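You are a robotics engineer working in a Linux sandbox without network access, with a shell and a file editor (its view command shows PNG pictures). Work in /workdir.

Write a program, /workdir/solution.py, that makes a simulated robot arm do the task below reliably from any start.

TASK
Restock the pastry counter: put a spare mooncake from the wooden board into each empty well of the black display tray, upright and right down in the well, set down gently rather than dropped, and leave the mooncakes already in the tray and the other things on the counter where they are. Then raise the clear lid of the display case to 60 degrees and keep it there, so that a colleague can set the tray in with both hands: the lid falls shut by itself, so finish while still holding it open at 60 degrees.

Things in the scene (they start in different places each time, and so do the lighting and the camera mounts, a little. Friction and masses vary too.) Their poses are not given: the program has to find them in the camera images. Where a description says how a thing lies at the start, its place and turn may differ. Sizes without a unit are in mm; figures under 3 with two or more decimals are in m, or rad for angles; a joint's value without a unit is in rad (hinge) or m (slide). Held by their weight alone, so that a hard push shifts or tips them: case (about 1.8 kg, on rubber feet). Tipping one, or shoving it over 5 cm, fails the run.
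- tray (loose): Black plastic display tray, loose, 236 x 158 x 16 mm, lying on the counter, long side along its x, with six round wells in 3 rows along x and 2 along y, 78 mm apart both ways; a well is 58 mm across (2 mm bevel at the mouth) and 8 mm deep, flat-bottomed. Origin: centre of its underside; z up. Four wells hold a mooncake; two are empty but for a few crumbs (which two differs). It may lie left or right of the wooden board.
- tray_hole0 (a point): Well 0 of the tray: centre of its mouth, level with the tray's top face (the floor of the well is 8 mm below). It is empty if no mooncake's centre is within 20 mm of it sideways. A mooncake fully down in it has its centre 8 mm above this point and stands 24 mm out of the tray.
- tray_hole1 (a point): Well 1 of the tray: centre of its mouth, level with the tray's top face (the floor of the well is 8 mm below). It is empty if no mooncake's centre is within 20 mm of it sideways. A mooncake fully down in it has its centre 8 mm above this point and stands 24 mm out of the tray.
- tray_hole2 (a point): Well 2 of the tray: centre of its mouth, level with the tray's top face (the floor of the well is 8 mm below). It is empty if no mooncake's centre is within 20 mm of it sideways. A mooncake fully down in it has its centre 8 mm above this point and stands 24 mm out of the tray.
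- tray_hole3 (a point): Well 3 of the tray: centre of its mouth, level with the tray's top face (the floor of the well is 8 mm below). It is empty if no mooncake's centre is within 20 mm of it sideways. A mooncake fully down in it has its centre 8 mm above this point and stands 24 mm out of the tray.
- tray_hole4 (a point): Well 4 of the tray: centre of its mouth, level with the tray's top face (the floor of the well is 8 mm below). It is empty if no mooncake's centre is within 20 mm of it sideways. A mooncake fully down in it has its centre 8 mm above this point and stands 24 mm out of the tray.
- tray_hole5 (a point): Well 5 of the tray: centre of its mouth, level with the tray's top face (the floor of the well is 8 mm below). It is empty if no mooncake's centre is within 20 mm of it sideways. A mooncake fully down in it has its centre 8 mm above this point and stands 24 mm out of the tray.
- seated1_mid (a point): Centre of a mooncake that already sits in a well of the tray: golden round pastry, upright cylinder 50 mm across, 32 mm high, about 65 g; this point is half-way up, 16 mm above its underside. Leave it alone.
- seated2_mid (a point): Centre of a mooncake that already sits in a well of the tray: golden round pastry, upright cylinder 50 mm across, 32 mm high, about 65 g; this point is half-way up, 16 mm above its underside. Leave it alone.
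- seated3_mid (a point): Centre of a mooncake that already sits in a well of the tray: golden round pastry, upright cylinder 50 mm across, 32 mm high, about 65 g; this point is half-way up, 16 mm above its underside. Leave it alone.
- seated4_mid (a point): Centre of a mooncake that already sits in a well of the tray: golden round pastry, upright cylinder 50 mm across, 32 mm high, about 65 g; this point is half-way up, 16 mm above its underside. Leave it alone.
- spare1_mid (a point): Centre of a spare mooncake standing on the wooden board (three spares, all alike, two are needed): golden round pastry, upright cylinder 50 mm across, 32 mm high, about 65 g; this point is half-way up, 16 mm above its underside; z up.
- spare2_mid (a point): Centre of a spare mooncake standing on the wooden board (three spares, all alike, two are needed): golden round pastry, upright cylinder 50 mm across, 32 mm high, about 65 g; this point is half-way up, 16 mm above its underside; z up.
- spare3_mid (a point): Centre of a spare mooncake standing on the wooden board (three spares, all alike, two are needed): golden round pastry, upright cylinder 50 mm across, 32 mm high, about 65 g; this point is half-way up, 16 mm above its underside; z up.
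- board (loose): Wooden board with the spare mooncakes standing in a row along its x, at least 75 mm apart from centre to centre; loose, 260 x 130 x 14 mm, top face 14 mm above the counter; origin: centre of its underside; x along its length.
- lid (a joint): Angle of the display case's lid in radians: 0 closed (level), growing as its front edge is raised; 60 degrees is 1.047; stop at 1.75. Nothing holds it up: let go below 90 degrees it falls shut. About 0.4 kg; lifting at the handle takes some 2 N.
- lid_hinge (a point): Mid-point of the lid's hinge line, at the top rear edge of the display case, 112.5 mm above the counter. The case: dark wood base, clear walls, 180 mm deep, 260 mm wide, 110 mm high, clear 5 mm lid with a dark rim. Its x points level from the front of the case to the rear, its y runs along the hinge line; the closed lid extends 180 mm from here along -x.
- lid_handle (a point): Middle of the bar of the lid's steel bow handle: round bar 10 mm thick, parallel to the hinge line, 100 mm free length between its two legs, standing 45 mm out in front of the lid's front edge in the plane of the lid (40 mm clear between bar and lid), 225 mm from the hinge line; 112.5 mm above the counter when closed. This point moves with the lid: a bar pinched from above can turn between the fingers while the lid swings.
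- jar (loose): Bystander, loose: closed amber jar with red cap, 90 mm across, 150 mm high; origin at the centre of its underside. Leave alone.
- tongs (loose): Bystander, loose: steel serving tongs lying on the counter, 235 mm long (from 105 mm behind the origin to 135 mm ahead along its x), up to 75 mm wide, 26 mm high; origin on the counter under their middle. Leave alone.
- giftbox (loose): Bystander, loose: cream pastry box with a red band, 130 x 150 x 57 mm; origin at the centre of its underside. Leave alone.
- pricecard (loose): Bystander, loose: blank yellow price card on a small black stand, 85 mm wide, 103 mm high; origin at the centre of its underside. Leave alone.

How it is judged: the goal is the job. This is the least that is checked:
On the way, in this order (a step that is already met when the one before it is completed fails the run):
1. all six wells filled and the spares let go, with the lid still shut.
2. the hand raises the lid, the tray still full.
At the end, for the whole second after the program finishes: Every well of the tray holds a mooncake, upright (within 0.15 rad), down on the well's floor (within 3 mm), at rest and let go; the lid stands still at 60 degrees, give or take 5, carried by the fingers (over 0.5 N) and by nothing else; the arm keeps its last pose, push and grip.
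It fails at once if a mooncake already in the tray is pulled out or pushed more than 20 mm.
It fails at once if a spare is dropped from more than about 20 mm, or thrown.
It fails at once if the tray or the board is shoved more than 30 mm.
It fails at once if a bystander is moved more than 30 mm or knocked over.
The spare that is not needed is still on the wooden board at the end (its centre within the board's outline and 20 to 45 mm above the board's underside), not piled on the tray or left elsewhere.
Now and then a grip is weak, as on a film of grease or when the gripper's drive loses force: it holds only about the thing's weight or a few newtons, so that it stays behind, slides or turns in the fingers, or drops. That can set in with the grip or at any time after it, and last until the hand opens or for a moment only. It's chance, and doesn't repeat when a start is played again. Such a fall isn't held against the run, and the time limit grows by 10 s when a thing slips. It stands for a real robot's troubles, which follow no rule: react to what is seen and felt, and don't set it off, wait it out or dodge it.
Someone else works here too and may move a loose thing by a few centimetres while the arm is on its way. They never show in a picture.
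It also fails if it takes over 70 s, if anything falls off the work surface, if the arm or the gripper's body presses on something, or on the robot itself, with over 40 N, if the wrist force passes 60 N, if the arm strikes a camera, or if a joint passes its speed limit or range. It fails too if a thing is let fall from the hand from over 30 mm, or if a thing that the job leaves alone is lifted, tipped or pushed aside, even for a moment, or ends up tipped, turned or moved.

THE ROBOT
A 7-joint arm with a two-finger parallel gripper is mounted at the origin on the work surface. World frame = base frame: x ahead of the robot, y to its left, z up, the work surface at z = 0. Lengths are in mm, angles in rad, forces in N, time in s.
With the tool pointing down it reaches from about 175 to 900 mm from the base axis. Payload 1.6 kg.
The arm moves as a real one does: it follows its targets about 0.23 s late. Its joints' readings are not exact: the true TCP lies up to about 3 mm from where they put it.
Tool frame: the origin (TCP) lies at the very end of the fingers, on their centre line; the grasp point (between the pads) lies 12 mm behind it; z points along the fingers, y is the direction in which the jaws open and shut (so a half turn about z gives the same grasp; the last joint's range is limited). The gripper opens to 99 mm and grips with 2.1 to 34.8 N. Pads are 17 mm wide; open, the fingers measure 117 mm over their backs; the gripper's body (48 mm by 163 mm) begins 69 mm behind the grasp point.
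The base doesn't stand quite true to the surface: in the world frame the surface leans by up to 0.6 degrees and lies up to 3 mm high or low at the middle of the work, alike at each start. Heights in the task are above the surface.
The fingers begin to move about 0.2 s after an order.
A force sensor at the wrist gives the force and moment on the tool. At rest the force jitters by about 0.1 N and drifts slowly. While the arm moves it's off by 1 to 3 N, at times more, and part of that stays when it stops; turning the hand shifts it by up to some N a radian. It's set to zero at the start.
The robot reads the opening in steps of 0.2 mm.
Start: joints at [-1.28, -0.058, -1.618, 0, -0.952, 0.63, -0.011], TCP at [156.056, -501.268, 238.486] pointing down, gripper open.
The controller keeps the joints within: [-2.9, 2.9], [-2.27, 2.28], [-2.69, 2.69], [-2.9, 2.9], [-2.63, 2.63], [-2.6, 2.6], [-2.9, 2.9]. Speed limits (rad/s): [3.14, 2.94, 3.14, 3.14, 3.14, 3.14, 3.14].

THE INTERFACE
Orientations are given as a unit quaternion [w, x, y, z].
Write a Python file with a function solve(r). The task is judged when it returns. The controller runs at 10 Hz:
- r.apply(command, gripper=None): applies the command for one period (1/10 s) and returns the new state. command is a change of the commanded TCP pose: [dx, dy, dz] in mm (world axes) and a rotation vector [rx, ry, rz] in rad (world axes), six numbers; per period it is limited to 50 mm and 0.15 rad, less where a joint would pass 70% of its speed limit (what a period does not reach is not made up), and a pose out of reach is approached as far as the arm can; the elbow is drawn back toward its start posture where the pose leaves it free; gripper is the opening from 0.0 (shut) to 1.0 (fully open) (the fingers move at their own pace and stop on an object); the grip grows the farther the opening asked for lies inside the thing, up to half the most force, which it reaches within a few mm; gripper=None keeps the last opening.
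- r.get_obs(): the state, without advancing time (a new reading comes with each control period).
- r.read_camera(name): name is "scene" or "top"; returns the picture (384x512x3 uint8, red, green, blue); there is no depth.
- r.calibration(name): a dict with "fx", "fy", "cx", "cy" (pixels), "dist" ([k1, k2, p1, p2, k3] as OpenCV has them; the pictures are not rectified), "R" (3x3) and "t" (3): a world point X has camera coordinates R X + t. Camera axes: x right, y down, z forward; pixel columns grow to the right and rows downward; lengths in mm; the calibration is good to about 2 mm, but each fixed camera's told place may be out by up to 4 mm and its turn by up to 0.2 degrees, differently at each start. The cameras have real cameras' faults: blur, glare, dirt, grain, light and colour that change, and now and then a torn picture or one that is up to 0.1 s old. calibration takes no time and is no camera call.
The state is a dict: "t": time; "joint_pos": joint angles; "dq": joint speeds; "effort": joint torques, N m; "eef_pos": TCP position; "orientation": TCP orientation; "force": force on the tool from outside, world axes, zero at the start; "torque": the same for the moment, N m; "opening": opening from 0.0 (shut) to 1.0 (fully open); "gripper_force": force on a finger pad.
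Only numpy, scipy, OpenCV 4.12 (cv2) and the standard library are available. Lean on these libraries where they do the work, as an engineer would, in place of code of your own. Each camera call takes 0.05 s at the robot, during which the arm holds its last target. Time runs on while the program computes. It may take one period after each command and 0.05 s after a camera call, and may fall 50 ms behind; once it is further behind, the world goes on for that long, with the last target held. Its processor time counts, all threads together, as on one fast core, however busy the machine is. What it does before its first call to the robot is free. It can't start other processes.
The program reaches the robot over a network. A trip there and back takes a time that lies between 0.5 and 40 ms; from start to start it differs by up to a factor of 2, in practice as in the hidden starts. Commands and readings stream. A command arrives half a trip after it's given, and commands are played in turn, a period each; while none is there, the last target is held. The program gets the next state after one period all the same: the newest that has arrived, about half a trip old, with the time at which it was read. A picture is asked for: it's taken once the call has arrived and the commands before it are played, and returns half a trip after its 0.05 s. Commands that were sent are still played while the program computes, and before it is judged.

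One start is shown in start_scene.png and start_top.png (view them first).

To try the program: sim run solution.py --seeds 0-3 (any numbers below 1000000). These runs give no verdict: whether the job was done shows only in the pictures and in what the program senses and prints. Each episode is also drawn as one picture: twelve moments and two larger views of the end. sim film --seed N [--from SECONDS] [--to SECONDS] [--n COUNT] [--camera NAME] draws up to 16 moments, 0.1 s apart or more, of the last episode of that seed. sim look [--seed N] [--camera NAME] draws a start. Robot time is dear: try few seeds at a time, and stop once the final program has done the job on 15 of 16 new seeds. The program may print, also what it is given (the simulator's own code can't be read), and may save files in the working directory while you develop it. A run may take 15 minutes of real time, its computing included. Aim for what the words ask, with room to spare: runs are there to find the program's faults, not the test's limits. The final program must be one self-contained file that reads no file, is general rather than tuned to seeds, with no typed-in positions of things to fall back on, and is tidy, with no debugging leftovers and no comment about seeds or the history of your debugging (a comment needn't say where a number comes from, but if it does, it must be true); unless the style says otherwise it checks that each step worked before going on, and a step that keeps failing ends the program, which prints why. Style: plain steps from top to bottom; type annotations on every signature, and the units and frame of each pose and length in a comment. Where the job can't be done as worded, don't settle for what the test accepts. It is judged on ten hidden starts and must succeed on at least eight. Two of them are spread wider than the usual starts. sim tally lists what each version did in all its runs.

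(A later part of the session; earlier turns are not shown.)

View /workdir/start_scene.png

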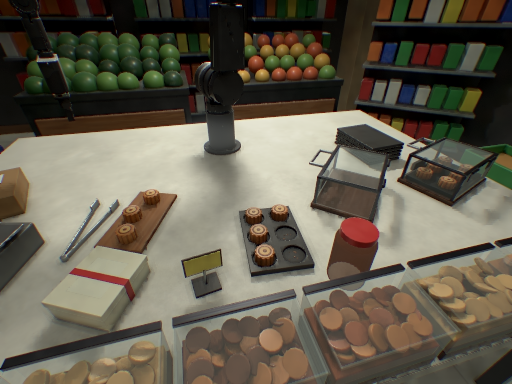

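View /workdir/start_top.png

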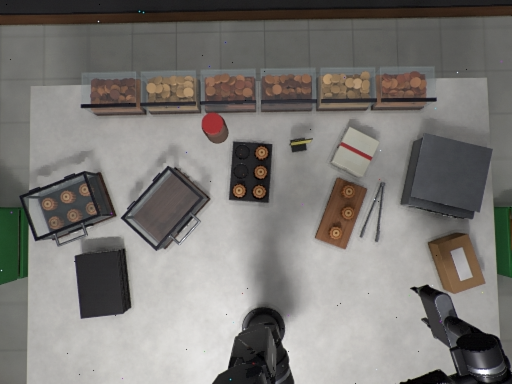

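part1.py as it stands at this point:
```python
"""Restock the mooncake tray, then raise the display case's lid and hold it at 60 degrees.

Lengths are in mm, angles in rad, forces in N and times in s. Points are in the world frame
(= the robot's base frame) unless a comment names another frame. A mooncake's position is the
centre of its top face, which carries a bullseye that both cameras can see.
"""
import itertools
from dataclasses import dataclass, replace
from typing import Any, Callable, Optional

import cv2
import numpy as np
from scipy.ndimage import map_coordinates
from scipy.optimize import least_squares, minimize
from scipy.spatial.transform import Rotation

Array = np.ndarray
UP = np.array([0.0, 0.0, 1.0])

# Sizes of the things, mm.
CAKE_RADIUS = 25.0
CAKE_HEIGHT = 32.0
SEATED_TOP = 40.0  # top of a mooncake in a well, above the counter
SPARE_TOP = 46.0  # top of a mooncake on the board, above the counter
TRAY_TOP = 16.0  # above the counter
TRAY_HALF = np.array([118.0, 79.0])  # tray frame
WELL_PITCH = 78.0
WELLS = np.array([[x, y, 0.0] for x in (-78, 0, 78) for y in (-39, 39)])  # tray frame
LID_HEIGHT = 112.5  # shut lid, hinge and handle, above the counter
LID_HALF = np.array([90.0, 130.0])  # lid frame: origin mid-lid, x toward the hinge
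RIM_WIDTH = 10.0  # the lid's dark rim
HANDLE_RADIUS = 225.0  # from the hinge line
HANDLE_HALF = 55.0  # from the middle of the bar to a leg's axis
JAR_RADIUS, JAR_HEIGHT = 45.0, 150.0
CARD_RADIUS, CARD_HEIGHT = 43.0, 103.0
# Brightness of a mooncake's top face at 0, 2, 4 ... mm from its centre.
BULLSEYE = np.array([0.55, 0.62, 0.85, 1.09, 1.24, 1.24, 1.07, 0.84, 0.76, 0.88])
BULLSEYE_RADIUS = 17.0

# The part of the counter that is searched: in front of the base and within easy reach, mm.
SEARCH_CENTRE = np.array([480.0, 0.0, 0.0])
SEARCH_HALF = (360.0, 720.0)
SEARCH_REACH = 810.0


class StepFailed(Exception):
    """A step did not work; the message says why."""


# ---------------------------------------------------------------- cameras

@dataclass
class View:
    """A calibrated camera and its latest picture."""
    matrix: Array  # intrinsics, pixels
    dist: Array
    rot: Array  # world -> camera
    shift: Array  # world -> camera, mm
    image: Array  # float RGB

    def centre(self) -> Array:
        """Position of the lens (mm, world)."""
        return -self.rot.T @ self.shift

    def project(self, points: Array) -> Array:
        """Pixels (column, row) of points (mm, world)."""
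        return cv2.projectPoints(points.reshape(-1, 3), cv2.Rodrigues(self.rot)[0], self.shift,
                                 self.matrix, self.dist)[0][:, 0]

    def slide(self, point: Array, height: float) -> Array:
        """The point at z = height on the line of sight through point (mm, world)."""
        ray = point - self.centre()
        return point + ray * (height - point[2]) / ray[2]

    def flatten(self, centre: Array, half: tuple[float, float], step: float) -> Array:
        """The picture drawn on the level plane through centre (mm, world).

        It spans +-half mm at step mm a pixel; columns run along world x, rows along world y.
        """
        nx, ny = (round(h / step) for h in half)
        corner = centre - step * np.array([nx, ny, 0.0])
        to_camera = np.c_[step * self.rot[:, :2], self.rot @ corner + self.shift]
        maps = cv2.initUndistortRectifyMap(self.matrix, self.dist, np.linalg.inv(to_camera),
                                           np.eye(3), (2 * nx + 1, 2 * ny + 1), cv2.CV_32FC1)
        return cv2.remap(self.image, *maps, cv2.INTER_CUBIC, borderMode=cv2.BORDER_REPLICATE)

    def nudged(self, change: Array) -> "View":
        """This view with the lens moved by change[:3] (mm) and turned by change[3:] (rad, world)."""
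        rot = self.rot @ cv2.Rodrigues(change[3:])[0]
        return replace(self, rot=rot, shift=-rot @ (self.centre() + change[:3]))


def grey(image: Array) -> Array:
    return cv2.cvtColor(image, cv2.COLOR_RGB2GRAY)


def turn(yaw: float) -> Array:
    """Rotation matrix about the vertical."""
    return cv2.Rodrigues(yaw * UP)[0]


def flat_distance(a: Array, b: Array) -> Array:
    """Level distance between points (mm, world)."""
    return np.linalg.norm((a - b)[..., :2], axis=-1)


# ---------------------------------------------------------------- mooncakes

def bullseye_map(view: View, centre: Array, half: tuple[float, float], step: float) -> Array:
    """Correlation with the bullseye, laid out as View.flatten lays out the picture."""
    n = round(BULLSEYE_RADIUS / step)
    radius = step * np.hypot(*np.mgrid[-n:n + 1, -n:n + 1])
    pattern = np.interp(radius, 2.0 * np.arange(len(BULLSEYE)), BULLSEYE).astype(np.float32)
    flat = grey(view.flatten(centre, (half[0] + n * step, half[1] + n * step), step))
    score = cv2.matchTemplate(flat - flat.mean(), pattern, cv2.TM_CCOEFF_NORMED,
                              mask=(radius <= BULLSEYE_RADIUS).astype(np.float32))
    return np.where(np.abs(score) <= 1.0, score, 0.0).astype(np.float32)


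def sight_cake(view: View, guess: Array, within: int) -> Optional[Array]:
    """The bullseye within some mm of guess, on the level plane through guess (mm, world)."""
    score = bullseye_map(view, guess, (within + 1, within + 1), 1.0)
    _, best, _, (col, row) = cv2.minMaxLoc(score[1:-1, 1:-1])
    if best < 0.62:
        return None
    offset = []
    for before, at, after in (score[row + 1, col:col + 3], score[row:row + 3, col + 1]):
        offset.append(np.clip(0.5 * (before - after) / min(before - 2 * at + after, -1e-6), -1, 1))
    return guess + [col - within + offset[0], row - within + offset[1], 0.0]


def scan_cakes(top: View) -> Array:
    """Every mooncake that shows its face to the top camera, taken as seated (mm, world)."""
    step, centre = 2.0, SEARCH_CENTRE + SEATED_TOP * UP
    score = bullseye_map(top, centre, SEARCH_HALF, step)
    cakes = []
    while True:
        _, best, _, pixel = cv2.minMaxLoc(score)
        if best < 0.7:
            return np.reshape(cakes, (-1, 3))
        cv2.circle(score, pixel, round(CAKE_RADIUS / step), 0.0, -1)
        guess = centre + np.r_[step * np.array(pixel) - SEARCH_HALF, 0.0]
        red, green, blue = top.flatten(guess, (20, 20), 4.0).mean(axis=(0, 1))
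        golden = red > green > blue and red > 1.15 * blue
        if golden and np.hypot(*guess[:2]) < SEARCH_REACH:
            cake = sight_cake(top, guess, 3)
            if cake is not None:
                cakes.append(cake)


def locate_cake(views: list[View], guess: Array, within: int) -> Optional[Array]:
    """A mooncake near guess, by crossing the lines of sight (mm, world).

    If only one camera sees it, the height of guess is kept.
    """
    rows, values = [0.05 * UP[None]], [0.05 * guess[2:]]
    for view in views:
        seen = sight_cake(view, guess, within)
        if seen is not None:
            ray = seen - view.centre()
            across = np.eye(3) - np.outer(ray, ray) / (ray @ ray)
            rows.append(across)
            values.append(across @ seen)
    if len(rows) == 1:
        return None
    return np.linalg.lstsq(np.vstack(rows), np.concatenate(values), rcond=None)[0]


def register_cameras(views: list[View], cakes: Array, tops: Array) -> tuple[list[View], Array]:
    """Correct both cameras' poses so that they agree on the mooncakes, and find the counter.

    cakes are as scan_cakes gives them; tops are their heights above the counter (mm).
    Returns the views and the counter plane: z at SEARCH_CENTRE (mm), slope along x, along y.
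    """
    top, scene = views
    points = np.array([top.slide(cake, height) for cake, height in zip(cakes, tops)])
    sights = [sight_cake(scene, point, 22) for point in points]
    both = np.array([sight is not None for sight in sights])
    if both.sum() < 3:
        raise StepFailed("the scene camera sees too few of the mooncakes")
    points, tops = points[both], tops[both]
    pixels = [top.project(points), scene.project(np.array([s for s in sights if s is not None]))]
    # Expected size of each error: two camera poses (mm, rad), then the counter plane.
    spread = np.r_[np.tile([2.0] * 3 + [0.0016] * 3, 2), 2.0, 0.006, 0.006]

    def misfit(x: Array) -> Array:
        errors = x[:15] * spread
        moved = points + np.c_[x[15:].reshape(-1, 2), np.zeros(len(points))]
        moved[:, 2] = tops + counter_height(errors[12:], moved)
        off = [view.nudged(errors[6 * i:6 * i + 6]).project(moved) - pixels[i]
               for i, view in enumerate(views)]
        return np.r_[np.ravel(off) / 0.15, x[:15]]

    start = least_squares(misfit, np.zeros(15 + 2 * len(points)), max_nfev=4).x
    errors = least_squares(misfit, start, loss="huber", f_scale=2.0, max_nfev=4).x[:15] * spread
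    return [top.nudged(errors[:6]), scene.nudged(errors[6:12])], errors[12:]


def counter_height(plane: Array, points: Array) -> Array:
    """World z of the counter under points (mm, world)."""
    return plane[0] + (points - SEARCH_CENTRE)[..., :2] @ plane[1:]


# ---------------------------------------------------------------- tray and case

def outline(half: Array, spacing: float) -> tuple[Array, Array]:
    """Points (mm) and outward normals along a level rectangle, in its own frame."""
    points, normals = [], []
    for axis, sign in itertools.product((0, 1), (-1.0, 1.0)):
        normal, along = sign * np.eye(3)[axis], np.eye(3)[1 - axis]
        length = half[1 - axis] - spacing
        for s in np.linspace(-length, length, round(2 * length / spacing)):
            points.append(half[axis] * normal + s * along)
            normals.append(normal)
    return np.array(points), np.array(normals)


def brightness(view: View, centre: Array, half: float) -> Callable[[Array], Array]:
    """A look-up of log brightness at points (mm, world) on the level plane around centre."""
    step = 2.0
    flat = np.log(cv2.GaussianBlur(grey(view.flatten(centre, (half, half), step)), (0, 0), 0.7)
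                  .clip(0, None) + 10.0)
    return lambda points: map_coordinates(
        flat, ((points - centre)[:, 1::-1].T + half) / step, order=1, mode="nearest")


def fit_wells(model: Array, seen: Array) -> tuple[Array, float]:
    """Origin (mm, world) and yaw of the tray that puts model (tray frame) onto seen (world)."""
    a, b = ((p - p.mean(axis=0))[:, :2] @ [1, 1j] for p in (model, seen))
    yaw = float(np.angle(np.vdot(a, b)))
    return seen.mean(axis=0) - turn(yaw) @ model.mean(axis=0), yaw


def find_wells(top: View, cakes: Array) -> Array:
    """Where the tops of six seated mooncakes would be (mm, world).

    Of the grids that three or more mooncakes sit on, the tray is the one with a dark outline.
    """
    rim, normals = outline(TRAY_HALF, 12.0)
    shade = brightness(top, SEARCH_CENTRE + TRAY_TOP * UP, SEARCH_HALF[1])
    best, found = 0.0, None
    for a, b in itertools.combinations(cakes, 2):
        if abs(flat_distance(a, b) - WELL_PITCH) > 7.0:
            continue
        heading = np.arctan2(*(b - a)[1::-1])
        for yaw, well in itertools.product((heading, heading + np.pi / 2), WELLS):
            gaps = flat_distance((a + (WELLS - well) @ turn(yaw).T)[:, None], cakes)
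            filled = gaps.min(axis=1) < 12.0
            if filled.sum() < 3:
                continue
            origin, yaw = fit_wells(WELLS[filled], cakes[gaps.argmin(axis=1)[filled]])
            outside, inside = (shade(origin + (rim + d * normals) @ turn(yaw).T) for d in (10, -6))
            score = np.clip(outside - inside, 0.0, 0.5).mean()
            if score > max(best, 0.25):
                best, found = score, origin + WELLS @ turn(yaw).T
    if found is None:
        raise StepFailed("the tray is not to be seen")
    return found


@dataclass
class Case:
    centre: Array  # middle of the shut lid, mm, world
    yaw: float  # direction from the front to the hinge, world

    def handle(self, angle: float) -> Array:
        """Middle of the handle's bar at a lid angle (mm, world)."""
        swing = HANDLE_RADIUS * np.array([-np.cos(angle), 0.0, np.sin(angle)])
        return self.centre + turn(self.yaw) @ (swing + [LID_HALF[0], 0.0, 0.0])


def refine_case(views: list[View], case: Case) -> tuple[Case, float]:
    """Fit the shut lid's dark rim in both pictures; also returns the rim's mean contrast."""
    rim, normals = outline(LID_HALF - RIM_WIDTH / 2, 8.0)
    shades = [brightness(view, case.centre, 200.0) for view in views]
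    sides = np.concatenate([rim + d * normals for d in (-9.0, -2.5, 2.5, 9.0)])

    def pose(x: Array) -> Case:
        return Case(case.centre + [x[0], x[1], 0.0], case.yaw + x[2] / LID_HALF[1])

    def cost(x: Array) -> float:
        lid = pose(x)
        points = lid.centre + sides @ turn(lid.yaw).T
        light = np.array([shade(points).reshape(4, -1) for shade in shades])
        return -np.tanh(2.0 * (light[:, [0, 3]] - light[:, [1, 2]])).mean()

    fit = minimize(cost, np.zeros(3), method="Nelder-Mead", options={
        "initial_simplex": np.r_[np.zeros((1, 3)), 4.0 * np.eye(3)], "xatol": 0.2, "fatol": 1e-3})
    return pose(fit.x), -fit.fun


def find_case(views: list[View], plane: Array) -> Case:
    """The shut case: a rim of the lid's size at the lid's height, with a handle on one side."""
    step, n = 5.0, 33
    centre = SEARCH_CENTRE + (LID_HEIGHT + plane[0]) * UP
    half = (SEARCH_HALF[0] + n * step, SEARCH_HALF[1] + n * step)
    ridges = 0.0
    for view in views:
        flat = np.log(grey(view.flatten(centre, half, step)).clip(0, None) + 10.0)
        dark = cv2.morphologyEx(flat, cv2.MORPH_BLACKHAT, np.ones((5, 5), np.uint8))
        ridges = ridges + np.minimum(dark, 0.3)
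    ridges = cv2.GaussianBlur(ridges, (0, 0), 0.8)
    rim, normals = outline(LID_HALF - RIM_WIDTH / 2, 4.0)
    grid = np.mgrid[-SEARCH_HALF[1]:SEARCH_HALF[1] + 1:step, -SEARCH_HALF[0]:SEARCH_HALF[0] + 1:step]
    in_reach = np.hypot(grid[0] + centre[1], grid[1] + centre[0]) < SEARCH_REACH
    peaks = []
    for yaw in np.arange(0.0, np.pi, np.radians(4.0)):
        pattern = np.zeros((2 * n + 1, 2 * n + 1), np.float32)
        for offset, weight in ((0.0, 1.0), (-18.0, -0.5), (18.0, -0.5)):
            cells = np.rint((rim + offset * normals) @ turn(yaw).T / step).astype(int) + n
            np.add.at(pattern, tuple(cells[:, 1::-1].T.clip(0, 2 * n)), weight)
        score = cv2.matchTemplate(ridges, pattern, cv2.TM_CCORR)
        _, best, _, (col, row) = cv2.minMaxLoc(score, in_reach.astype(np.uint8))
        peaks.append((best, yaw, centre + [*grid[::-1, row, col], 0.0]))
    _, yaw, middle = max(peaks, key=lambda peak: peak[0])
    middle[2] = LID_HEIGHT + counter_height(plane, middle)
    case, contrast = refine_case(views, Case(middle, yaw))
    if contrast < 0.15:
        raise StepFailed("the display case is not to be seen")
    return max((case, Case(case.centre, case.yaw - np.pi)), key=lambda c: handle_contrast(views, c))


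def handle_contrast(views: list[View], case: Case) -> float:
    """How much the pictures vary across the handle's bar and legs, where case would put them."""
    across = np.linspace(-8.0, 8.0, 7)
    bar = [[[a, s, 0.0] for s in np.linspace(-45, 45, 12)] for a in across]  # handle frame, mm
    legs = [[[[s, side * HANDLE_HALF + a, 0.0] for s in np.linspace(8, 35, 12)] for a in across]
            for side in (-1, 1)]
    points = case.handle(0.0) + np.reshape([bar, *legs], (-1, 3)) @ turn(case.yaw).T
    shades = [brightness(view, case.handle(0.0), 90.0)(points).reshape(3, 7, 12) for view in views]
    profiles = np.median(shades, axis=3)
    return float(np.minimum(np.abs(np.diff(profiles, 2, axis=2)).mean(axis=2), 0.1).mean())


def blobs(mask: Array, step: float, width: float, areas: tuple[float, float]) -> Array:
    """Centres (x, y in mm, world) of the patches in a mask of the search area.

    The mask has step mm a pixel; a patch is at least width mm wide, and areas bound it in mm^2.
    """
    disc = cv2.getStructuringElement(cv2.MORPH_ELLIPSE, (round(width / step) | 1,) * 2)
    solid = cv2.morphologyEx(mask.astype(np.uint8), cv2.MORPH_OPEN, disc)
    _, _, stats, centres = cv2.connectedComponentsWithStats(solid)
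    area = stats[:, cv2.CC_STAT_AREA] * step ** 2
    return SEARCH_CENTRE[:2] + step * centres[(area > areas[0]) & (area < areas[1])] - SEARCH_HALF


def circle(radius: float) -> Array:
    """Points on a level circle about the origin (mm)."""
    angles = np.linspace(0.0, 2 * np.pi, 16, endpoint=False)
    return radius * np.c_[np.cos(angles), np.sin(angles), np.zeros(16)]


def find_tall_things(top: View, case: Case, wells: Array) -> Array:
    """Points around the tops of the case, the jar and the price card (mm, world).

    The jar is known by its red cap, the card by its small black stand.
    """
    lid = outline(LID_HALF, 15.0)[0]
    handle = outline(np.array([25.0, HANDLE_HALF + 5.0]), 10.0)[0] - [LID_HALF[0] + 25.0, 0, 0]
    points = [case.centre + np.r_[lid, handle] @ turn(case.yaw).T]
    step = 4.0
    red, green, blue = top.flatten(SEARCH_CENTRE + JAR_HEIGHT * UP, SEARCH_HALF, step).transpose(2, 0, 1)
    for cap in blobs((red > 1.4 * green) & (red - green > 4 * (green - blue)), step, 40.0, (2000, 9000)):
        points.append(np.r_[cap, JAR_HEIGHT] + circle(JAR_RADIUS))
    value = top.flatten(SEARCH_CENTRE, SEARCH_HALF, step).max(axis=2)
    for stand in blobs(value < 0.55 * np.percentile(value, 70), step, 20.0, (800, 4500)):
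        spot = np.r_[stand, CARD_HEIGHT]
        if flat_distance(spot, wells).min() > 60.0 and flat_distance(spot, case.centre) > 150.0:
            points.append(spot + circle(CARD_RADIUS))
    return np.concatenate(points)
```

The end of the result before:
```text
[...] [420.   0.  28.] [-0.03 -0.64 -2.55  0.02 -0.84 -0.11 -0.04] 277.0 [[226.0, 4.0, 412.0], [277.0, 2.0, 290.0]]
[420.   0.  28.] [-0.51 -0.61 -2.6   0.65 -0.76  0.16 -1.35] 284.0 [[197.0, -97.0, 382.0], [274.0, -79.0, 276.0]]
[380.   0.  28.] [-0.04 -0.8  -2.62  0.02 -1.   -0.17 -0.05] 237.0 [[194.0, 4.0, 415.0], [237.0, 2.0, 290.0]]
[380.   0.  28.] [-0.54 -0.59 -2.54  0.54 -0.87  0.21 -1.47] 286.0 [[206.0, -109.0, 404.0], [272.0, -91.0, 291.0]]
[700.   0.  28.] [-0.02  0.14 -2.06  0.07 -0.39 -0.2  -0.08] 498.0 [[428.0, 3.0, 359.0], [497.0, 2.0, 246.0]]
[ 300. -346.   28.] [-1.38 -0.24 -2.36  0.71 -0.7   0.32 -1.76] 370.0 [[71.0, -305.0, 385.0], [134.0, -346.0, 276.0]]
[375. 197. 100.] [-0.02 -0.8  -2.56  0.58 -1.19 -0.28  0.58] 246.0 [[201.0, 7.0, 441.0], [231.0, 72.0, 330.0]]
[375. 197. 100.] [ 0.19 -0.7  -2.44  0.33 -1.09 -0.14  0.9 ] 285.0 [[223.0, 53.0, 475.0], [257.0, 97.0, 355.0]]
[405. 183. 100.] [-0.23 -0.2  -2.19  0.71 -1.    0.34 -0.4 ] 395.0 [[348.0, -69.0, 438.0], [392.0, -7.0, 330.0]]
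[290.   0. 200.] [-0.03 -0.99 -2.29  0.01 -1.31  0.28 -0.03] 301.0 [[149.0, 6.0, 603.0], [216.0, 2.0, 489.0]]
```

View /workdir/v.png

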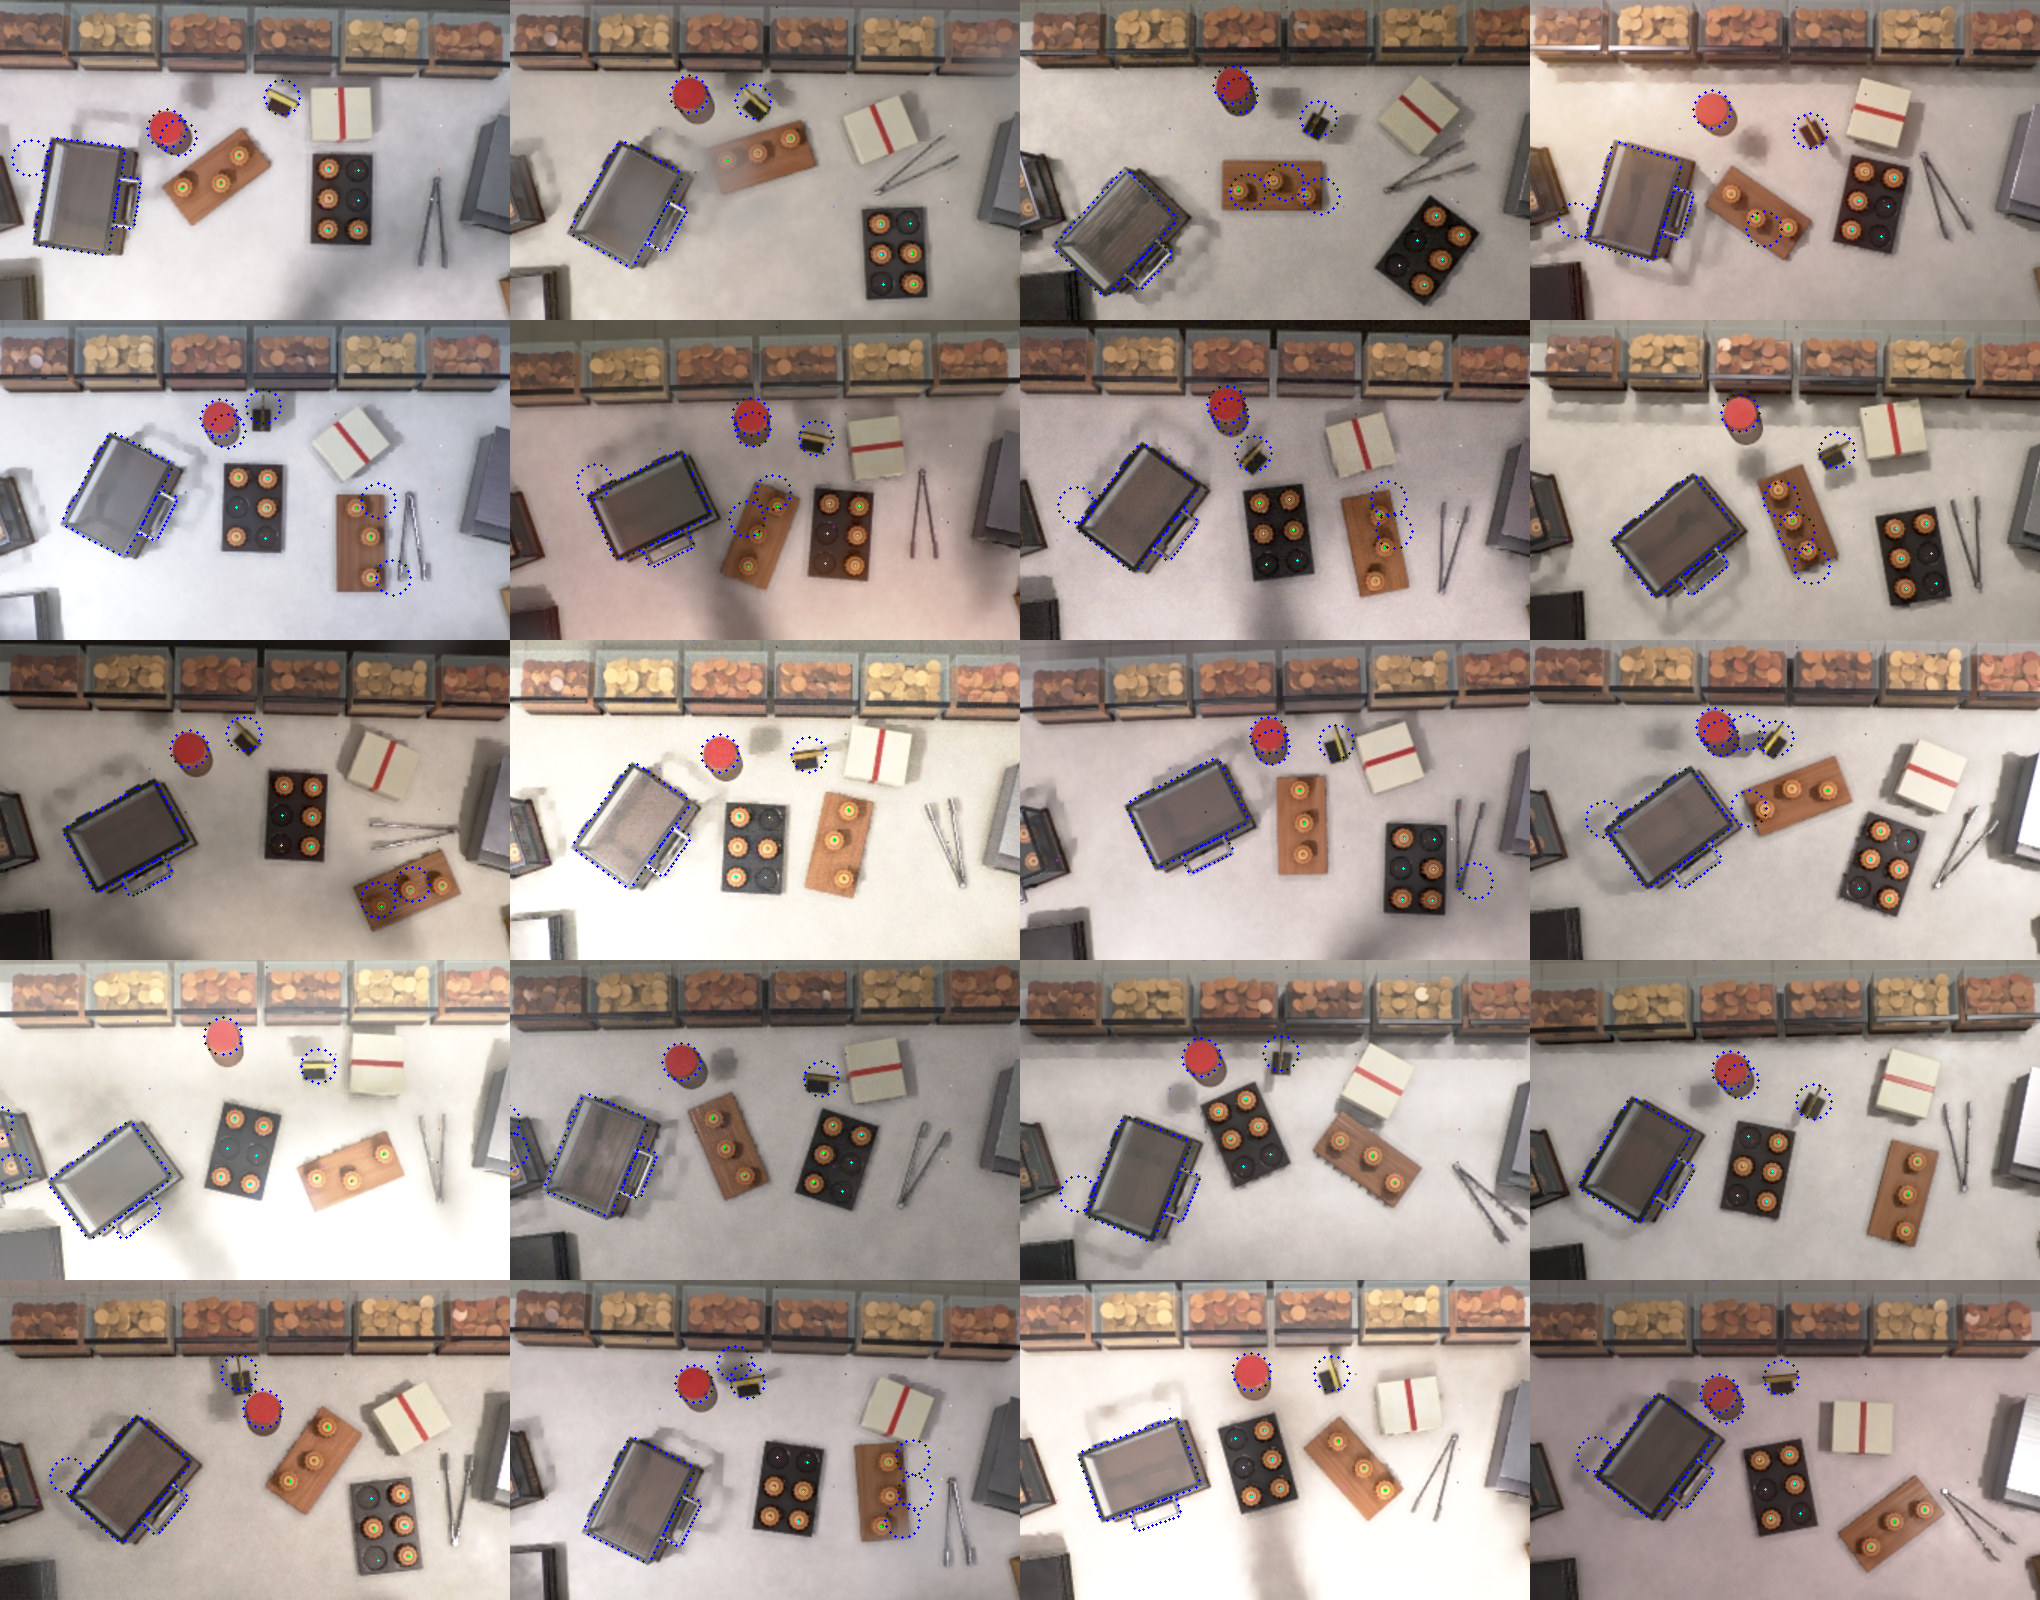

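```bash
cd /workdir; python3 - <<'E'
s=open('part1.py').read()
s=s.replace("case: Case, wells: Array) -> Array:","case: Case, low: Array) -> Array:")
s=s.replace('''the card by its small black stand.
''','''the card by its small black stand. Dark patches beside
    the low points (wells and mooncakes; mm, world) are the tray or shadows.
''')
s=s.replace("flat_distance(spot, wells).min() > 60.0","flat_distance(spot, low).min() > 60.0").replace("value < 0.55 *","value < 0.5 *")
s=s.replace('''# The part of the counter''','''LID_GOAL = np.radians(60.0)

# The robot, mm.
FULL_OPENING = 99.0
BODY_START = 81.0  # from the TCP back to the gripper's body
BODY_HALF = (24.0, 82.0)  # tool x, tool y
TOOL_LENGTH = 298.0  # from the TCP back to the last wrist bend
SHOULDER = np.array([0.0, 0.0, 279.0])  # world
SHOULDER_ROOM = 280.0  # a wrist nearer to the shoulder folds the elbow close to its stop
PERIOD = 0.1  # s

# How a mooncake is handled, mm.
PICK_OPENING, GRIP_OPENING, RELEASE_OPENING = 72.0, 38.0, 63.0
GRASP_DEPTH = 12.0  # TCP below the mooncake's top
GRASP_LEAD = 4.0  # TCP beyond its axis, which centres the leaning pads on it
CARRY_TOP = 96.0  # its top above the counter: its underside clears the gift box

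# How the handle is held, mm.
BAR_OPENING = 34.0
BAR_DEPTH = 17.0  # bar behind the TCP

# The part of the counter''')
s=s.replace("0.76, 0.88])\nBULLSEYE_RADIUS = 17.0\n\n","0.76, 0.88])\nBULLSEYE_RADIUS = 17.0\n")
open('part1.py','w').write(s)
E
cat > part2.py <<'E'


# ---------------------------------------------------------------- the state of the counter

@dataclass
class Counter:
    """What lies where (all mm, world)."""
    wells: Array  # where the top of a mooncake is when it sits in each well
    seated: Array  # mooncakes that are down in a well
    spares: Array  # mooncakes on the board
    strays: Array  # mooncakes anywhere else
    empty: Array  # the wells without a seated mooncake

    def cakes(self) -> Array:
        return np.concatenate([self.seated, self.spares, self.strays])


def measure_cake(views: list[View], plane: Array, seen: Array, likely_top: float) -> Array:
    """Position (mm, world) of a mooncake that the top camera has seen, whatever it stands on.

    likely_top (mm above the counter) is used if the scene camera cannot see it.
    """
    top, scene = views
    floor = counter_height(plane, seen)
    line = np.array([scene.slide(top.slide(seen, floor + h), seen[2]) for h in np.arange(26.0, 84.0)])
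    score = bullseye_map(scene, seen, (80, 80), 2.0)
    along = map_coordinates(score, ((line - seen)[:, 1::-1].T + 80) / 2.0, order=1)
    height = 26.0 + along.argmax() if along.max() > 0.62 else likely_top
    guess = top.slide(seen, floor + height)
    cake = locate_cake(views, guess, 4)
    return guess if cake is None else cake


def read_counter(views: list[View], plane: Array, hand: Array) -> Counter:
    """Find the tray and the mooncakes, leaving out one that is held at hand (mm, world)."""
    seen = scan_cakes(views[0])
    seen = seen[flat_distance(seen, views[0].slide(hand, SEATED_TOP)) > 30.0]
    wells = find_wells(views[0], seen)
    in_tray = flat_distance(seen[:, None], wells).min(axis=1) < 60.0
    cakes = np.array([measure_cake(views, plane, cake, SEATED_TOP if tray else SPARE_TOP)
                      for cake, tray in zip(seen, in_tray)])
    tops = cakes[:, 2] - counter_height(plane, cakes)
    gaps = flat_distance(cakes[:, None], wells)
    seated = (gaps.min(axis=1) < 8.0) & (np.abs(tops - SEATED_TOP) < 2.5)
    spare = ~in_tray & (np.abs(tops - SPARE_TOP) < 4.0)
    if seated.sum() < 3:
        raise StepFailed("fewer than three mooncakes are seen in the tray")
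    wells = refit_wells(wells, cakes[seated])
    empty = flat_distance(wells[:, None], cakes[seated]).min(axis=1) > 20.0
    return Counter(wells, cakes[seated], cakes[spare], cakes[~seated & ~spare], wells[empty])


def refit_wells(wells: Array, seated: Array) -> Array:
    """The grid of wells laid onto the seated mooncakes (mm, world)."""
    origin, yaw = fit_wells(WELLS[flat_distance(seated[:, None], wells).argmin(axis=1)], seated)
    return origin + WELLS @ turn(yaw).T


def tray_shift(views: list[View], seated: Array) -> Optional[float]:
    """How far (mm) the seated mooncakes are from where they were; None if they are not there."""
    found = [(locate_cake(views, cake, 6), cake) for cake in seated]
    shifts = [flat_distance(now, before) for now, before in found if now is not None]
    return float(np.median(shifts)) if len(shifts) >= 2 else None


# ---------------------------------------------------------------- the arm

def lean(heading: float, tilt: float) -> Rotation:
    """Tool orientation (world): fingers tilt from straight down toward heading, jaws level."""
    return Rotation.from_euler("ZY", [heading, np.pi - tilt])


class Robot:
    """Smooth, guarded moves and steady pictures. Poses are the TCP's: mm, world."""

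    def __init__(self, r: Any) -> None:
        self.r = r
        self.state = r.get_obs()
        self.target = self.position()
        self.attitude = self.orientation()
        self.jaws = FULL_OPENING  # opening asked for, mm
        self.least_gap = 0.0  # mm; jaws closer than this have lost what they held
        self.views = []
        for name in ("top", "scene"):
            c = r.calibration(name)
            matrix = np.array([[c["fx"], 0, c["cx"]], [0, c["fy"], c["cy"]], [0, 0, 1]])
            self.views.append(View(matrix, *(np.array(c[k]) for k in ("dist", "R", "t")), np.empty(0)))

    def position(self) -> Array:
        return np.array(self.state["eef_pos"])

    def orientation(self) -> Rotation:
        return Rotation.from_quat(self.state["orientation"], scalar_first=True)

    def force(self) -> Array:
        return np.array(self.state["force"])

    def gap(self) -> float:
        """Opening of the jaws, mm."""
        return self.state["opening"] * FULL_OPENING

    def look(self) -> list[View]:
        """Top and scene views; the median of three pictures is free of tears and less grainy."""
        for view, name in zip(self.views, ("top", "scene")):
            a, b, c = (self.r.read_camera(name) for _ in range(3))
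            view.image = cv2.max(cv2.min(a, b), cv2.min(cv2.max(a, b), c)).astype(np.float32)
        return self.views

    def step(self, target: Array, attitude: Rotation) -> None:
        """Command a pose for one period."""
        command = np.r_[target - self.target, (attitude * self.attitude.inv()).as_rotvec()]
        self.state = self.r.apply(command, self.jaws / FULL_OPENING)
        self.target, self.attitude = target, attitude
        log('step', self.state, self.target, self.jaws)
        if self.gap() < self.least_gap:
            self.least_gap = 0.0
            raise StepFailed("it slipped out of the fingers")

    def wait(self, periods: int) -> None:
        for _ in range(periods):
            self.step(self.target, self.attitude)

    def glide(self, goal: Array, attitude: Optional[Rotation] = None, speed: float = 300.0,
              limit: float = 15.0) -> None:
        """Command a straight move at a mean speed (mm/s); back off from a force over limit (N)."""
        start, first, rest = self.target, self.attitude, self.force()
        spin = ((first if attitude is None else attitude) * first.inv()).as_rotvec()
        length = np.linalg.norm(goal - start)
        duration = max(length / speed, np.sqrt(length / 250.0), np.linalg.norm(spin) / 0.65, PERIOD)
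        for u in np.linspace(0.0, 1.0, int(np.ceil(duration / PERIOD)) + 1)[1:]:
            share = u * u * (3.0 - 2.0 * u)
            self.step(start + share * (goal - start), Rotation.from_rotvec(share * spin) * first)
            if np.linalg.norm(self.force() - rest) > limit:
                self.step(self.position() + 8.0 * (start - goal) / max(length, 1.0), self.attitude)
                self.wait(3)
                raise StepFailed("the hand met something on its way")

    def move(self, goal: Array, attitude: Optional[Rotation] = None, speed: float = 300.0,
             limit: float = 15.0) -> None:
        """Glide to a pose, come to rest, and make up for what the controller left out."""
        attitude = self.attitude if attitude is None else attitude
        for _ in range(3):
            self.glide(goal, attitude, speed, limit)
            self.wait(3)
            for _ in range(8):
                if np.abs(self.state["dq"]).max() < 0.02:
                    break
                self.wait(1)
            turned = (attitude * self.orientation().inv()).magnitude()
            if np.linalg.norm(goal - self.position()) < 3.0 and turned < 0.02:
                return
            log('resync', (goal - self.position()).round(1), turned)
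            self.target, self.attitude = self.position(), self.orientation()
        raise StepFailed("the arm does not reach its pose")

    def set_jaws(self, opening: float) -> None:
        """Open or shut the jaws (mm) and wait until they stand."""
        self.jaws, self.least_gap = opening, 0.0
        self.wait(3)
        for _ in range(10):
            before = self.gap()
            self.wait(1)
            if abs(self.gap() - before) < 0.5:
                break

    def touch_down(self, lowest: float) -> bool:
        """Creep down until the load rests on something (True) or the TCP is at z = lowest (mm)."""
        rest = self.force()[2]
        while self.position()[2] > lowest and self.target[2] > lowest - 6.0:
            self.step(self.target - 1.0 * UP, self.attitude)
            if self.force()[2] - rest > 3.0:
                self.step(np.r_[self.target[:2], self.position()[2]], self.attitude)
                return True
        return False


# ---------------------------------------------------------------- choosing poses

# Points on the gripper's body and wrist (mm, tool frame).
HAND = np.array([[x, y, -BODY_START - z] for x in (-BODY_HALF[0], BODY_HALF[0])
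                 for y in np.linspace(-BODY_HALF[1], BODY_HALF[1], 9) for z in (0.0, 25.0, 50.0, 80.0)]
                + [[x, y, -z] for x in (-10.0, 10.0) for y in (-48.0, 0.0, 48.0) for z in (0.0, 40.0)])


def clearance(tcp: Array, attitude: Rotation, tall: Array) -> float:
    """Least distance (mm) from the hand to columns that rise to the tall points (mm, world)."""
    apart = (tcp + attitude.apply(HAND))[:, None] - tall
    apart[..., 2] = apart[..., 2].clip(0.0, None)
    return float(np.linalg.norm(apart, axis=2).min())


def wrist_room(tcp: Array, attitude: Rotation) -> float:
    """Distance (mm) from the shoulder to the wrist at a tool pose (mm, world)."""
    return float(np.linalg.norm(tcp - attitude.apply(TOOL_LENGTH * UP) - SHOULDER))


def grasp_point(cake: Array, heading: float) -> Array:
    """Where the TCP goes to hold a mooncake (mm, world)."""
    return cake + turn(heading) @ [GRASP_LEAD, 0.0, -GRASP_DEPTH]


def best_heading(cake: Array, tilt: float, others: Array, tall: Array, lens: Array) -> tuple[float, float]:
    """Cost and heading of the best grasp at cake, among the other mooncakes (all mm, world).

    The hand leans so that the top camera's lens sees past it to the bullseye.
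    """
    others = others[flat_distance(others, cake) > CAKE_RADIUS]
    tall = tall[np.argsort(flat_distance(tall, cake))[:50]]
    options = []
    for heading in np.linspace(-0.9, 0.9, 13):
        attitude, tcp = lean(heading, tilt), grasp_point(cake, heading)
        face, sight = attitude.inv().apply([cake - tcp, lens - cake])  # tool frame
        in_view = abs(face[0] - sight[0] * (BODY_START + face[2]) / sight[2]) - BODY_HALF[0]
        fingers = tcp + attitude.apply([[x, y, 0.0] for x in (-10, 10) for y in (-46, 46)])
        finger_room = flat_distance(fingers[:, None], others).min() - CAKE_RADIUS
        shortfalls = np.array([(26.0 - in_view) / 8.0, (12.0 - finger_room) / 6.0,
                               (SHOULDER_ROOM - wrist_room(tcp, attitude)) / 8.0,
                               (30.0 - clearance(tcp, attitude, tall)) / 5.0]).clip(0.0, None)
        options.append((float(shortfalls @ shortfalls + heading ** 2), float(heading)))
    return min(options)


@dataclass
class Transfer:
    cake: Array  # mm, world
    well: Array  # mm, world
    tilt: float  # the same at both ends, so that the mooncake stays upright
    pick_heading: float
    place_heading: float


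def plan_transfer(counter: Counter, tall: Array, lens: Array) -> Transfer:
    """The easiest move of a mooncake into an empty well; strays go before spares."""
    sources = counter.strays if len(counter.strays) else counter.spares
    if not len(sources):
        raise StepFailed("no spare mooncake is to be seen")
    options = []
    for tilt in (0.5, 0.62, 0.74):
        picks, places = ([(*best_heading(point, tilt, counter.cakes(), tall, lens), point)
                          for point in points] for points in (sources, counter.empty))
        for (pick_cost, pick, cake), (place_cost, place, well) in itertools.product(picks, places):
            blockers = flat_distance(counter.strays, well) < 2 * CAKE_RADIUS + 4.0
            blocked = (blockers & (flat_distance(counter.strays, cake) > 1.0)).any()
            cost = pick_cost + place_cost + flat_distance(cake, well) / 400.0 + 1000.0 * blocked
            options.append((cost, Transfer(cake, well, tilt, pick, place)))
    log('plan', min(options, key=lambda option: option[0]))
    return min(options, key=lambda option: option[0])[1]


# ---------------------------------------------------------------- steps

def travel(robot: Robot, goal: Array, attitude: Rotation, tall: Array, speed: float = 300.0) -> None:
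    """Move to a pose (mm, world): straight if that is clear, or else over the tall things."""
    start, first = robot.target, robot.attitude
    spin = (attitude * first.inv()).as_rotvec()
    room = [clearance(start + u * (goal - start), Rotation.from_rotvec(u * spin) * first, tall)
            for u in np.linspace(0.0, 1.0, 15)]
    if min(room) < min(20.0, room[0] - 3.0, room[-1] - 3.0):
        log('detour', np.round(room))
        height = JAR_HEIGHT + 50.0
        robot.glide(np.r_[start[:2], max(start[2], height)], speed=speed)
        robot.glide(np.r_[goal[:2], max(goal[2], height)], attitude, speed)
    robot.move(goal, attitude, speed)


def stand_back(robot: Robot, tall: Array, tilt: float = 0.35) -> None:
    """Lift the hand and draw it toward the base, out of the top camera's way."""
    here = robot.target
    robot.glide(np.r_[here[:2], max(here[2], CARRY_TOP)])
    bearing = np.clip(np.arctan2(here[1], here[0]), -0.7, 0.3)
    travel(robot, turn(bearing) @ [300.0, 0.0, 215.0], lean(0.0, tilt), tall, 350.0)


def first_look(robot: Robot) -> tuple[Array, Case, Array]:
    """Register the cameras; returns the counter plane, the case and the tall points (mm, world)."""
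    views = robot.look()
    cakes = scan_cakes(views[0])
    wells = find_wells(views[0], cakes)
    seated = flat_distance(cakes[:, None], wells).min(axis=1) < 20.0
    views, plane = register_cameras(views, cakes, np.where(seated, SEATED_TOP, SPARE_TOP))
    case = find_case(views, plane)
    robot.views = views
    return plane, case, find_tall_things(views[0], case, np.r_[wells, cakes])


def pick(robot: Robot, job: Transfer, tall: Array) -> Array:
    """Grip the mooncake and lift it; returns its offset from the TCP (mm, tool frame)."""
    cake, attitude = job.cake, lean(job.pick_heading, job.tilt)
    rise = max(CARRY_TOP - cake[2], 25.0) * UP
    robot.jaws = PICK_OPENING
    travel(robot, grasp_point(cake, job.pick_heading) + rise, attitude, tall)
    cake = locate_cake(robot.look(), cake, 8)
    log('hover', job.cake, cake, views=robot.views)
    if cake is None or flat_distance(cake, job.cake) > 4.0:
        raise StepFailed("the mooncake has been moved")
    robot.move(grasp_point(np.r_[cake[:2], job.cake[2]], job.pick_heading), speed=70.0, limit=7.0)
    robot.set_jaws(GRIP_OPENING)
    log('gripped', robot.gap(), robot.state['gripper_force'], robot.force())
    if abs(robot.gap() - 2 * CAKE_RADIUS) > 5.0:
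        raise StepFailed("the fingers did not close on the mooncake")
    robot.least_gap = GRIP_OPENING + 4.0
    offset = attitude.inv().apply(cake - robot.position())
    robot.glide(robot.target + rise, speed=90.0)
    return offset


def see_held(robot: Robot, offset: Array) -> Array:
    """Look at the held mooncake; returns its corrected offset from the TCP (mm, tool frame)."""
    views = robot.look()
    cake = locate_cake(views, robot.position() + robot.orientation().apply(offset), 14)
    log('held', offset, None if cake is None else robot.orientation().inv().apply(cake - robot.position()), [sight_cake(v, robot.position() + robot.orientation().apply(offset), 14) is not None for v in views], views=views)
    return offset if cake is None else robot.orientation().inv().apply(cake - robot.position())


def place(robot: Robot, job: Transfer, offset: Array, counter: Counter, plane: Array, tall: Array) -> None:
    """Carry the mooncake to its well, steer it in by sight, and let go once it is on the floor."""
    well, attitude = job.well, lean(job.place_heading, job.tilt)
    mouth = CAKE_HEIGHT + TRAY_TOP - SEATED_TOP  # depth of a well
    for _ in range(4):
        travel(robot, well + (CARRY_TOP - SEATED_TOP) * UP - attitude.apply(offset), attitude, tall, 220.0)
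        offset = see_held(robot, offset)
        shift = tray_shift(robot.views, counter.seated)
        log('shift', shift)
        if shift is None or shift > 1.5:
            stand_back(robot, tall, job.tilt)
            counter = read_counter(robot.look(), plane, robot.position())
            well = counter.empty[flat_distance(counter.empty, well).argmin()]
            continue
        robot.move(well + (mouth + 7.0) * UP - attitude.apply(offset), speed=70.0, limit=7.0)
        offset = see_held(robot, offset)
        shift = tray_shift(robot.views, counter.seated)
        log('shift', shift)
        if shift is not None and shift <= 1.5:
            miss = well - (robot.position() + attitude.apply(offset))
            robot.glide(robot.target + miss + (mouth + 3.0) * UP)
            robot.glide(robot.target - (mouth - 1.0) * UP, limit=7.0)
            touched = robot.touch_down(well[2] - attitude.apply(offset)[2] - 3.0)
            robot.wait(2)
            offset = see_held(robot, offset)
            miss = well - (robot.position() + attitude.apply(offset))
            log('down', touched, miss, robot.force())
            if np.hypot(*miss[:2]) < 5.5 and abs(miss[2]) < 2.5:
                robot.set_jaws(RELEASE_OPENING)
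                return
        robot.glide(np.r_[robot.target[:2], CARRY_TOP - GRASP_DEPTH], speed=90.0)
    raise StepFailed("the mooncake does not go down into its well")


def fill_tray(robot: Robot, plane: Array, tall: Array) -> None:
    """Move mooncakes until a look at the tray shows all six wells filled."""
    views, failures = robot.views, 0
    for _ in range(7):
        try:
            counter = read_counter(views, plane, robot.position())
            log('counter', len(counter.seated), len(counter.spares), counter.strays, len(counter.empty), (counter.seated - counter.wells[flat_distance(counter.seated[:, None], counter.wells).argmin(axis=1)]).round(1).tolist(), views=views)
            if not len(counter.empty):
                return
            job = plan_transfer(counter, tall, views[0].centre())
            place(robot, job, pick(robot, job, tall), counter, plane, tall)
        except StepFailed as why:
            print(f"Filling the tray: {why}.")
            robot.set_jaws(PICK_OPENING)
        stand_back(robot, tall)
        views = robot.look()
    raise StepFailed("the tray could not be filled")


def handle_pose(case: Case) -> Rotation:
    """Tool orientation (world) for the handle: leaning toward the hinge, one finger under the bar.

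    The lower finger then carries the lid even if the grip is weak.
    """
    for tilt in np.arange(0.75, 0.2, -0.05):
        attitude = lean(case.yaw, tilt) * Rotation.from_rotvec(np.pi / 2 * UP)
        if wrist_room(case.handle(0.0) + attitude.apply(BAR_DEPTH * UP), attitude) > SHOULDER_ROOM - 10.0:
            break
    log('tilt', tilt)
    return attitude


def raise_lid(robot: Robot, plane: Array, tall: Array) -> None:
    """Grip the handle and swing the lid up to its goal."""
    case = find_case(robot.views, plane)
    attitude = handle_pose(case)
    fingers = attitude.apply(UP)  # along the fingers, world
    robot.jaws = BAR_OPENING
    travel(robot, case.handle(0.0) - 45.0 * fingers, attitude, tall)
    now, contrast = refine_case(robot.look(), case)
    log('case', case.handle(0), now.handle(0), contrast, views=robot.views)
    if contrast < 0.15 or flat_distance(now.handle(0.0), case.handle(0.0)) > 6.0:
        raise StepFailed("the case has been moved")
    robot.move(case.handle(0.0) + BAR_DEPTH * fingers, speed=70.0, limit=7.0)
    rest = robot.force()
    robot.set_jaws(0.0)
    log('bar', robot.gap(), robot.state['gripper_force'], robot.force() - rest)
    if not 6.0 < robot.gap() < 14.0:
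        raise StepFailed("the fingers did not close on the handle")
    robot.least_gap = 5.0
    grip = robot.target - case.handle(0.0)  # TCP from the bar, mm, world
    for u in np.linspace(0.0, 1.0, 36)[1:]:
        angle = LID_GOAL * u * u * (3.0 - 2.0 * u)
        radial = (case.handle(angle + 0.1) + case.handle(angle - 0.1)) / 2 - case.handle(angle)
        radial /= np.linalg.norm(radial)
        strain = (robot.force() - rest) @ radial
        grip = grip + radial * np.clip(0.15 * (strain - np.clip(strain, -3.0, 3.0)), -1.0, 1.0)
        robot.step(case.handle(angle) + grip, attitude)
        log('arc', round(angle, 2), (robot.force() - rest).round(1), round(strain, 1), grip.round(1), round(robot.gap(), 1))
    robot.wait(10)
    log('end', robot.position() - robot.target, robot.force() - rest, robot.gap(), views=robot.look())


def open_case(robot: Robot, plane: Array, tall: Array) -> None:
    for _ in range(3):
        try:
            return raise_lid(robot, plane, tall)
        except StepFailed as why:
            print(f"Raising the lid: {why}.")
            robot.set_jaws(BAR_OPENING)
            robot.glide(robot.target - robot.attitude.apply(50.0 * UP))
            stand_back(robot, tall)
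            robot.look()
    raise StepFailed("the lid could not be raised")


def solve(r: Any) -> None:
    robot = Robot(r)
    try:
        plane, case, tall = first_look(robot)
        fill_tray(robot, plane, tall)
        open_case(robot, plane, tall)
        print("The tray is full and the lid is held open.")
    except StepFailed as why:
        print(f"Stopped: {why}.")
E
cat > dbg.py <<'E'


import pickle, time, traceback
_L=[]; _T=[0.]
np.set_printoptions(precision=1,suppress=True,linewidth=200)
def log(tag,*a,views=None):
    if tag=='step': _T[0]=a[0]['t']
    elif tag!='arc': print(f'{_T[0]:.1f}',tag,*[round(x,2) if isinstance(x,float) else x for x in a])
    _L.append((tag,_T[0],repr(a) if tag=='plan' else a,None if views is None else [(v.matrix,v.dist,v.rot,v.shift,v.image) for v in views]))
_solve=solve
def solve(r):
    try: _solve(r)
    except Exception: print(traceback.format_exc())
    n='/workdir/data/run_%d.pkl'%(time.time_ns()//10**6%10**9); print(n)
    pickle.dump([(a,b,c,None if d is None else [v[:4]+(v[4].astype(np.uint8),) for v in d]) for a,b,c,d in _L],open(n,'wb'))
E
cat > build.sh <<'E'
cat part1.py part2.py dbg.py > dev.py
cat part1.py part2.py | grep -v '^ *log(' > solution.py
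E
sh build.sh; sim run dev.py --seeds 0
```

```text
seed 0: ran (47.14 s, 0.38 s of it while the program computed)
  peaks (forces smoothed over 0.04 s; joint_speed as a share of its limit): {'wrist_N': 12.31, 'joint_speed': 0.7}
  printed:
    0.0 counter 4 3 [] 2 [[-0.2, -0.3, -0.1], [-0.6, -0.6, 0.3], [-0.0, 0.6, 0.2], [0.9, 0.3, -0.4]]
    0.0 plan (np.float64(1.0867904518622074), Transfer(cake=array([683.7, -63.6,  46.7]), well=array([ 468.4, -376.7,   42.3]), tilt=0.74, pick_heading=-1.1102230246251565e-16, place_heading=-0.30000000000000004))
    3.6 hover [683.7 -63.6  46.7] [683.6 -63.3  46.5]
    6.0 gripped 49.53 17.4 [-1.9 -0.9 -0.6]
    9.5 held [ -4.8   0.2 -11.4] [ -4.9  -0.7 -11.2] [True, True]
    9.5 shift 0.1
    11.4 held [ -4.9  -0.7 -11.2] [ -4.9  -0.6 -10.9] [True, True]
    11.4 shift 0.15
    13.3 held [ -4.9  -0.6 -10.9] [ -4.7  -0.5 -11.5] [True, True]
    13.3 down True [-0.3  0.6 -0.4] [ 0.  -0.7  2.8]
    16.9 counter 5 2 [] 1 [[-0.4, -0.1, -0.1], [-0.1, -0.4, -0.1], [-0.5, -0.7, 0.2], [0.0, 0.8, 0.4], [0.9, 0.4, -0.4]]
    16.9 plan (np.float64(1.3943550165449348), Transfer(cake=array([643.9,  20.5,  46.6]), well=array([ 308.9, -306. ,   42.3]), tilt=0.74, pick_heading=-0.15000000000000002, place_heading=0.44999999999999984))
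    19.8 hover [643.9  20.5  46.6] [644.   20.7  46.6]
    22.1 gripped 49.53 17.4 [-1.1 -0.5 -0.4]
    26.0 resync [-27.4 -27.6   6. ] 0.07
    27.5 held [ -4.9  -0.2 -11.5] [ -2.8  -0.8 -12.6] [True, True]
    27.5 shift 0.06
    29.8 held [ -2.8  -0.8 -12.6] [ -2.1  -1.1 -12.2] [True, True]
    29.8 shift 0.03
    31.7 held [ -2.1  -1.1 -12.2] [ -2.3  -1.  -12.5] [True, True]
    31.7 down True [-0.7 -0.4 -0.7] [-1.8 -0.6  2.9]
    35.0 counter 6 1 [] 0 [[-0.3, -0.1, -0.2], [-0.0, -0.3, -0.1], [-0.4, -0.8, 0.2], [-0.3, 0.2, 0.3], [0.1, 0.6, 0.2], [1.0, 0.5, -0.4]]
    35.0 tilt 0.75
    38.2 case [444.9 217.8 112.8] [445.4 217.9 112.8] 0.35
    40.8 bar 9.38 17.4 [ 0.7  0.  -1.9]
    45.3 end [0.5 0.  0.7] [ 3.6 -3.7 -1.3] 9.38
    The tray is full and the lid is held open.
    /workdir/data/run_215588348.pkl
seed 0 drawn, picture: /workdir/pics/film_22_0.png
1 run
```

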